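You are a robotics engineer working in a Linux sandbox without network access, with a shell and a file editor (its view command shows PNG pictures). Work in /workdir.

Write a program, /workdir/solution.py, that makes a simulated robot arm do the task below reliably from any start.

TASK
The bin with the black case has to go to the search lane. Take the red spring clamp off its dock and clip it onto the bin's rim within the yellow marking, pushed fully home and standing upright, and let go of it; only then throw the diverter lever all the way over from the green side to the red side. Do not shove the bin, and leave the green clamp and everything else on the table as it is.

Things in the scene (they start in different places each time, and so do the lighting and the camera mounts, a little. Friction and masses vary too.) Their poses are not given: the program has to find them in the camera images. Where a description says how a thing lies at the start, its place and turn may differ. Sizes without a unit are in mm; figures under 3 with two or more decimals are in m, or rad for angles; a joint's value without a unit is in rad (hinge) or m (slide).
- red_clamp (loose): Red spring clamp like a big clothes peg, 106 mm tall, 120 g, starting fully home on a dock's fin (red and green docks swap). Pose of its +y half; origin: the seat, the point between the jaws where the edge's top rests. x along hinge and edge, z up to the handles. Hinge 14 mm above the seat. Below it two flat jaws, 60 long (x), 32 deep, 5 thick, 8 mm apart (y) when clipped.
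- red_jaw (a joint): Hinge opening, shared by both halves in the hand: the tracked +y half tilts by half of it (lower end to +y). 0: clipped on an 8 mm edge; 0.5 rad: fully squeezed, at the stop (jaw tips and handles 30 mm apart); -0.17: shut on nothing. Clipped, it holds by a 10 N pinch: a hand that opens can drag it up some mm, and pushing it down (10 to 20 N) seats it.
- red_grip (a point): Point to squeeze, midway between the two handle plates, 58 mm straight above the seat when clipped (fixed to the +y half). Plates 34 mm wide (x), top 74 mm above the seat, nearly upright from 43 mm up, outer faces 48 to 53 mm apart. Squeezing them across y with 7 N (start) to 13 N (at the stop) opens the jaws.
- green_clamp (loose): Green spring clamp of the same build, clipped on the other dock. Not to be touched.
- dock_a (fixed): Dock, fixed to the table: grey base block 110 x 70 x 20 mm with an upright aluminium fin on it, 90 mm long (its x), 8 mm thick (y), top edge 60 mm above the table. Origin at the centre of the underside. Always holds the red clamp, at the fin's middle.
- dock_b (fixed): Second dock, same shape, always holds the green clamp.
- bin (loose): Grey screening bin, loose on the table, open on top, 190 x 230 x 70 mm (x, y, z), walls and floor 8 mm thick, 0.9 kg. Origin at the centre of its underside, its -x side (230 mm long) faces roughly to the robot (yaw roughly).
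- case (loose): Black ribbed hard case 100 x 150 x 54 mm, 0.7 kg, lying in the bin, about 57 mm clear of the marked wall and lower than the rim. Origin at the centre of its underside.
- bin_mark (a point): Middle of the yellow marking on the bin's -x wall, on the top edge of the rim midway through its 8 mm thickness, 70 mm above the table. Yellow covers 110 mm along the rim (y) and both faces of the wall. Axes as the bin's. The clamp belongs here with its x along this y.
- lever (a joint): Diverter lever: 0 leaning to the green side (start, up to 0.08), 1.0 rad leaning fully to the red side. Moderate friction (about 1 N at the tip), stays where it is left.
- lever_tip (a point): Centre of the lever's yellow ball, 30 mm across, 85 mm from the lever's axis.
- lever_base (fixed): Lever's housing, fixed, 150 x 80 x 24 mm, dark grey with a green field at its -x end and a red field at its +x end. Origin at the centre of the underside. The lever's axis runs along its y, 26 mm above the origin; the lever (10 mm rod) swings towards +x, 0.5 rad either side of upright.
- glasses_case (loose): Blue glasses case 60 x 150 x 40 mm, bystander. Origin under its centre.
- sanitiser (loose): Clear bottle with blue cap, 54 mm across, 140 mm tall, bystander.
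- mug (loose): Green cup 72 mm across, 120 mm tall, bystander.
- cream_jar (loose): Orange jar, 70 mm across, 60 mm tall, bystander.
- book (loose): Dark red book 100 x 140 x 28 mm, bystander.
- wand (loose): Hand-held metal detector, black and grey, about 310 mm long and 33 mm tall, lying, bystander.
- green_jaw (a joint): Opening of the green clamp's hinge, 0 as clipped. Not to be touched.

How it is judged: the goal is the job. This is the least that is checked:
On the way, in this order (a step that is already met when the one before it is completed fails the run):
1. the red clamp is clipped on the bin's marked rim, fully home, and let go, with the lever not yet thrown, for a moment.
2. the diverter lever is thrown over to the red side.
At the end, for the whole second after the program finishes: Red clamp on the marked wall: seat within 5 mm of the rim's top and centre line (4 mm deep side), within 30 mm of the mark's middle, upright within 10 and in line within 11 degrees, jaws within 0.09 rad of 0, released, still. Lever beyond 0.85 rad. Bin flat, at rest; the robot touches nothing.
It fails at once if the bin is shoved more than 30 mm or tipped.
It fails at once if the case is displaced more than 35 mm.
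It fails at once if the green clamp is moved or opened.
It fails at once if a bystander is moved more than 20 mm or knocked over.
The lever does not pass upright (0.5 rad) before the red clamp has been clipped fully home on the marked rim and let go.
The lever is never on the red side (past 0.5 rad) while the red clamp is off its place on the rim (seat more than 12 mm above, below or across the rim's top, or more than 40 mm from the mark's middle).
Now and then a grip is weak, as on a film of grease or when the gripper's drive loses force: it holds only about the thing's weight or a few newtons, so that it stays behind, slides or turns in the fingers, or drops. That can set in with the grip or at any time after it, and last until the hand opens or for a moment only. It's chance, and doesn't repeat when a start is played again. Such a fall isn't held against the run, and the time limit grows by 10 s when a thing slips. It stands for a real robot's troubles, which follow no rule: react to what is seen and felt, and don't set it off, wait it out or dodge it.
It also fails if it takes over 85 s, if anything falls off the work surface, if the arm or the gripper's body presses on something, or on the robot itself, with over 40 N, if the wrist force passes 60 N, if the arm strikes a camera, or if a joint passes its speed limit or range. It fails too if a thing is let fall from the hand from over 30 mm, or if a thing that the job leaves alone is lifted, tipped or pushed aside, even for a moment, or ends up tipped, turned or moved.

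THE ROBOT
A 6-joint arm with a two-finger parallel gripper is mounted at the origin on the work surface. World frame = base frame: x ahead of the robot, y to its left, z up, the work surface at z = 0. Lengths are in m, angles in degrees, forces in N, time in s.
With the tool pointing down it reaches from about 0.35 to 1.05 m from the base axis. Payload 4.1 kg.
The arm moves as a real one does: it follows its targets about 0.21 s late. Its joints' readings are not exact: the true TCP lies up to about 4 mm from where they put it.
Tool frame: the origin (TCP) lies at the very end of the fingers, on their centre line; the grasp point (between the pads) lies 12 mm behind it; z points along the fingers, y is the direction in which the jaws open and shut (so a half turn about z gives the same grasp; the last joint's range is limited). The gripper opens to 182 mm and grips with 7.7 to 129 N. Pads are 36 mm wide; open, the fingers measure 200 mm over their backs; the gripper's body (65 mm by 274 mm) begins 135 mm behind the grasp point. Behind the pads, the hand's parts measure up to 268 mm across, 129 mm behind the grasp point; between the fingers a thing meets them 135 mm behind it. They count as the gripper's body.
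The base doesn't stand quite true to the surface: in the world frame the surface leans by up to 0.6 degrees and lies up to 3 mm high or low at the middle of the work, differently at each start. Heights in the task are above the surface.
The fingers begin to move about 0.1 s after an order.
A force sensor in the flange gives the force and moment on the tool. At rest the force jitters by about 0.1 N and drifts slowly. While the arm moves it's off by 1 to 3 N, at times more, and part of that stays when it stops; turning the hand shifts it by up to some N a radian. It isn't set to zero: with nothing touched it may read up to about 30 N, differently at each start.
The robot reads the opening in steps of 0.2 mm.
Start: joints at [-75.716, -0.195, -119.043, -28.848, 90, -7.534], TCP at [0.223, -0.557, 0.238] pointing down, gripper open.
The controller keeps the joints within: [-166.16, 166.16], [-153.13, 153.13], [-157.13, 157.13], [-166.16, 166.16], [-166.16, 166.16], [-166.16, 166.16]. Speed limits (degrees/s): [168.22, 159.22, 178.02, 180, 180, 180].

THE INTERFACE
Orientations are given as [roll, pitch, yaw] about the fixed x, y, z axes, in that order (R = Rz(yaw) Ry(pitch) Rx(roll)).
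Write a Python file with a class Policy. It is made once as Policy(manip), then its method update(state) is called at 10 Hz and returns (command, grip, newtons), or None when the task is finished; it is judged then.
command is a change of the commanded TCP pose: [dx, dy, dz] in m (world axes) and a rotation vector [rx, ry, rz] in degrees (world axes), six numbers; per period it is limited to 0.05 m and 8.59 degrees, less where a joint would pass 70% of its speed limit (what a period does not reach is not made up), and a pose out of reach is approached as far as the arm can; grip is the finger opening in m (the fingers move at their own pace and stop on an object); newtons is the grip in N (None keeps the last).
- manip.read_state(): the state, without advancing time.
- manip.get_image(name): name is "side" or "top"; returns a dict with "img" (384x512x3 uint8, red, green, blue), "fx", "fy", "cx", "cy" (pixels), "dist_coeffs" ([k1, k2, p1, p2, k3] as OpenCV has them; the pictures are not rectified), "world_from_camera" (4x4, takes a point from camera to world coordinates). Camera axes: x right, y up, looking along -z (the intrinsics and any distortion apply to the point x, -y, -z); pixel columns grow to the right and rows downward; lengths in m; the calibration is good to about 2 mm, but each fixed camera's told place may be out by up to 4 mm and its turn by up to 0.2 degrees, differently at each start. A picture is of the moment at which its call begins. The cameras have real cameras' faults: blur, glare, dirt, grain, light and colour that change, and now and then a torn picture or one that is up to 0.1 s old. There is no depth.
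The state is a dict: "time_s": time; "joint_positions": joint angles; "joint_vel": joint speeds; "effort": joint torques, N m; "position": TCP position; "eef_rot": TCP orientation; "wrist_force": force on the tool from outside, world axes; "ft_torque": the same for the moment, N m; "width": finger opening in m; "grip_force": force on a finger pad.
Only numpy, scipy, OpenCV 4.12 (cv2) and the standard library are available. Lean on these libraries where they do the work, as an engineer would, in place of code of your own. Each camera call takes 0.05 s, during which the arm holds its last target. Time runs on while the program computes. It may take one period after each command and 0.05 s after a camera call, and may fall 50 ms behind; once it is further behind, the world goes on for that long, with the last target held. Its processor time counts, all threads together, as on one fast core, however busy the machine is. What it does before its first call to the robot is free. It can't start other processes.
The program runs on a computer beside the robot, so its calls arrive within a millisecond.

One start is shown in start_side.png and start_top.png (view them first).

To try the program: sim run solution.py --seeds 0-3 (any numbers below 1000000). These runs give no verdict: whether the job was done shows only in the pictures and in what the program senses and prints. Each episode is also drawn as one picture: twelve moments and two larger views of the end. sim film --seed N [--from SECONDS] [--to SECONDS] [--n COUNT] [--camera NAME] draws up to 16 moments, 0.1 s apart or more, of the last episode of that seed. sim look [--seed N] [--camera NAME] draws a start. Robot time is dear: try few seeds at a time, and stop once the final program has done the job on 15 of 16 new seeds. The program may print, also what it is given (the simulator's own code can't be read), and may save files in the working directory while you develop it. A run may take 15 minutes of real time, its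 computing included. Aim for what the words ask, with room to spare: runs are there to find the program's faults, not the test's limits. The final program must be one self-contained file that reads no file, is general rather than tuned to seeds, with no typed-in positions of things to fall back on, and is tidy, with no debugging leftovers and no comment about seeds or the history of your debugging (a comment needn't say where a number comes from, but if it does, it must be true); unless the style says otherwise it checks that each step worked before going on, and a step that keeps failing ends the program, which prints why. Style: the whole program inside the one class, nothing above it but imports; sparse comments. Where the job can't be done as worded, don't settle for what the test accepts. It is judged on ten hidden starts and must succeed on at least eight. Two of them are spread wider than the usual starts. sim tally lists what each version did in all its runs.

View /workdir/start_side.png

View /workdir/start_top.png

```bash
cd /workdir; ls -la; sim --help; sim run --help; sim look --help; sim film --help; nproc; python3 -c "import matplotlib; print(matplotlib.__version__)"
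```

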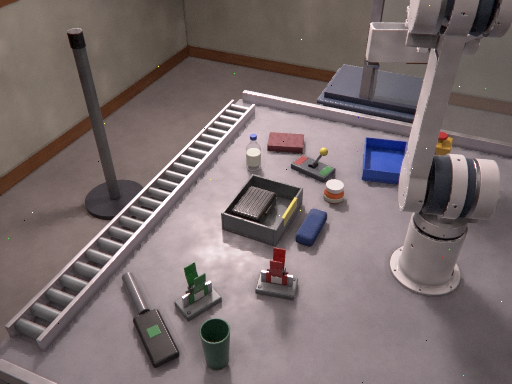

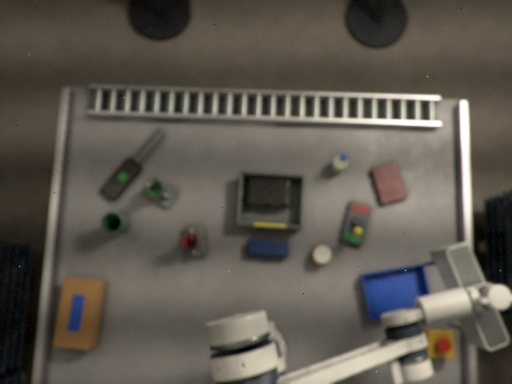

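```text
total 540
drwxr-xr-x  3 agent agent   4096 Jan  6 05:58 .
drwxr-xr-x 23 root  root    4096 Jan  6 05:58 ..
drwxr-xr-x  2 agent agent   4096 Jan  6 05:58 pics
-rw-r--r--  1 agent agent 297211 Jan  1  1970 start_side.png
-rw-r--r--  1 agent agent 240639 Jan  1  1970 start_top.png
usage: sim [-h] {run,look,film,tally} ...

positional arguments:
  {run,look,film,tally}

options:
  -h, --help            show this help message and exit
usage: sim run [-h] [--seeds SEEDS] [--film] program

positional arguments:
  program

options:
  -h, --help     show this help message and exit
  --seeds SEEDS
  --film
usage: sim look [-h] [--seed SEED] [--camera CAMERA]

options:
  -h, --help       show this help message and exit
  --seed SEED
  --camera CAMERA
usage: sim film [-h] [--seed SEED] [--from START] [--to STOP] [--n N]
                [--camera CAMERA]

options:
  -h, --help       show this help message and exit
  --seed SEED
  --from START
  --to STOP
  --n N
  --camera CAMERA
4
Traceback (most recent call last):
  File "<string>", line 1, in <module>
    import matplotlib; print(matplotlib.__version__)
    ^^^^^^^^^^^^^^^^^
ModuleNotFoundError: No module named 'matplotlib'
```

```bash
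cd /workdir; for s in 0 1; do sim look --seed $s; done; ls pics; python3 -c "import cv2,scipy,numpy;print(cv2.__version__,scipy.__version__,numpy.__version__)"; sim tally
cat > cap.py <<'E'
import numpy as np, pickle, time, os
class Policy:
    def __init__(s, m):
        s.m=m
        st=m.read_state()
        d={'st':st,'side':[], 'top':[]}
        for i in range(6):
            for c in ('side','top'):
                d[c].append(m.get_image(c))
        os.makedirs('data',exist_ok=True)
        n=len(os.listdir('data'))
        pickle.dump(d,open('data/c%d_%d.pkl'%(n,os.getpid()),'wb'))
        print(n,st, m.read_state()['time_s'])
        for c in ('side','top'):
            print({k:v for k,v in d[c][0].items() if k!='img'})
    def update(s,st): return None
E
sim run cap.py --seeds 0-1; ls data pics
```

```text
picture: /workdir/pics/look_1.png
picture: /workdir/pics/look_2.png
look_1.png
look_2.png
4.12.0 1.16.1 2.3.5
no runs yet
seed 0: ran (1.9 s)
  peaks (forces smoothed over 0.04 s; joint_speed as a share of its limit): {'wrist_N': 0.04, 'joint_speed': 0.0}
  printed:
    0 {'time_s': 0.0, 'joint_positions': array([ -75.71634038,   -0.16952547, -119.08102133,  -28.82909642,
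             90.00010037,   -7.53456589]), 'joint_vel': array([ 0.06562502, -0.04396328, -0.14443731, -0.0349159 , -0.12355993,
           -0.00768255]), 'effort': array([-4.40595936e-02, -3.94995824e+01,  2.87616731e+01, -6.52254958e+00,
           -7.77522580e-04,  1.95071752e-02]), 'position': array([ 0.22290449, -0.55654843,  0.23776385]), 'eef_rot': array([-1.79989096e+02,  8.16748428e-02, -6.81817668e+01]), 'wrist_force': array([  5.20406304,   9.87940397, -16.54016726]), 'ft_torque': array([ 0.31975117, -0.0165139 ,  0.09145852]), 'grip_force': 0.0, 'width': 0.18207} 0.6
    {'fx': 485.28000000000003, 'fy': 485.28000000000003, 'cx': 262.46, 'cy': 194.38, 'dist_coeffs': array([0.0331, 0.    , 0.    , 0.    , 0.    ]), 'world_from_camera': array([[-0.91692335,  0.26232057, -0.30073159,  0.05773601],
           [-0.39887846, -0.57951327,  0.71067598,  1.07593152],
           [ 0.01214698,  0.77159075,  0.63600327,  1.07169107],
           [ 0.        ,  0.        ,  0.        ,  1.        ]])}
    {'fx': 484.05333333333334, 'fy': 484.05333333333334, 'cx': 268.94, 'cy': 202.91333333333333, 'dist_coeffs': array([-0.0024,  0.    ,  0.    ,  0.    ,  0.    ]), 'world_from_camera': array([[-0.00588328,  0.98515404, -0.17157187,  0.23117771],
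           [-0.99997096, -0.00662716, -0.0037632 , -0.02302669],
           [-0.00484436,  0.17154475,  0.98516442,  1.74704317],
           [ 0.        ,  0.        ,  0.        ,  1.        ]])}
seed 1: ran (1.9 s)
  peaks (forces smoothed over 0.04 s; joint_speed as a share of its limit): {'wrist_N': 0.02, 'joint_speed': 0.0}
  printed:
    1 {'time_s': 0.0, 'joint_positions': array([ -75.71663424,   -0.16932656, -119.08107461,  -28.82918979,
             89.99985071,   -7.53434486]), 'joint_vel': array([-0.03499872,  0.034759  , -0.10980023, -0.02404446,  0.18412842,
            0.10797681]), 'effort': array([  0.27501767, -39.77074755,  28.72940762,  -6.50679422,
             0.07428441,   0.04539865]), 'position': array([ 0.22290025, -0.55654969,  0.23776159]), 'eef_rot': array([-1.79989323e+02,  8.18650524e-02, -6.81822816e+01]), 'wrist_force': array([ 1.43727884, -9.50588251, -4.26746822]), 'ft_torque': array([0.0289462 , 0.00383893, 0.0115659 ]), 'grip_force': 0.0, 'width': 0.18207} 0.6
    {'fx': 485.28000000000003, 'fy': 485.28000000000003, 'cx': 262.46, 'cy': 194.38, 'dist_coeffs': array([0.0331, 0.    , 0.    , 0.    , 0.    ]), 'world_from_camera': array([[-0.92798159,  0.23094119, -0.29243177,  0.06564624],
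           [-0.37250521, -0.5949298 ,  0.71224883,  1.09734687],
           [-0.00948879,  0.76988616,  0.6381107 ,  1.08115474],
           [ 0.        ,  0.        ,  0.        ,  1.        ]])}
    {'fx': 484.05333333333334, 'fy': 484.05333333333334, 'cx': 268.94, 'cy': 202.91333333333333, 'dist_coeffs': array([-0.0024,  0.    ,  0.    ,  0.    ,  0.    ]), 'world_from_camera': array([[-2.03145500e-02,  9.85599952e-01, -1.67869155e-01,
             2.29606236e-01],
           [-9.99790460e-01, -2.04494340e-02,  9.25316786e-04,
            -2.83411826e-03],
           [-2.52083702e-03,  1.67852777e-01,  9.85808851e-01,
             1.76996134e+00],
           [ 0.00000000e+00,  0.00000000e+00,  0.00000000e+00,
             1.00000000e+00]])}
2 run
data:
c0_1003.pkl
c1_1004.pkl

pics:
look_1.png
look_2.png
```

View /workdir/pics/look_1.png

View /workdir/pics/look_2.png

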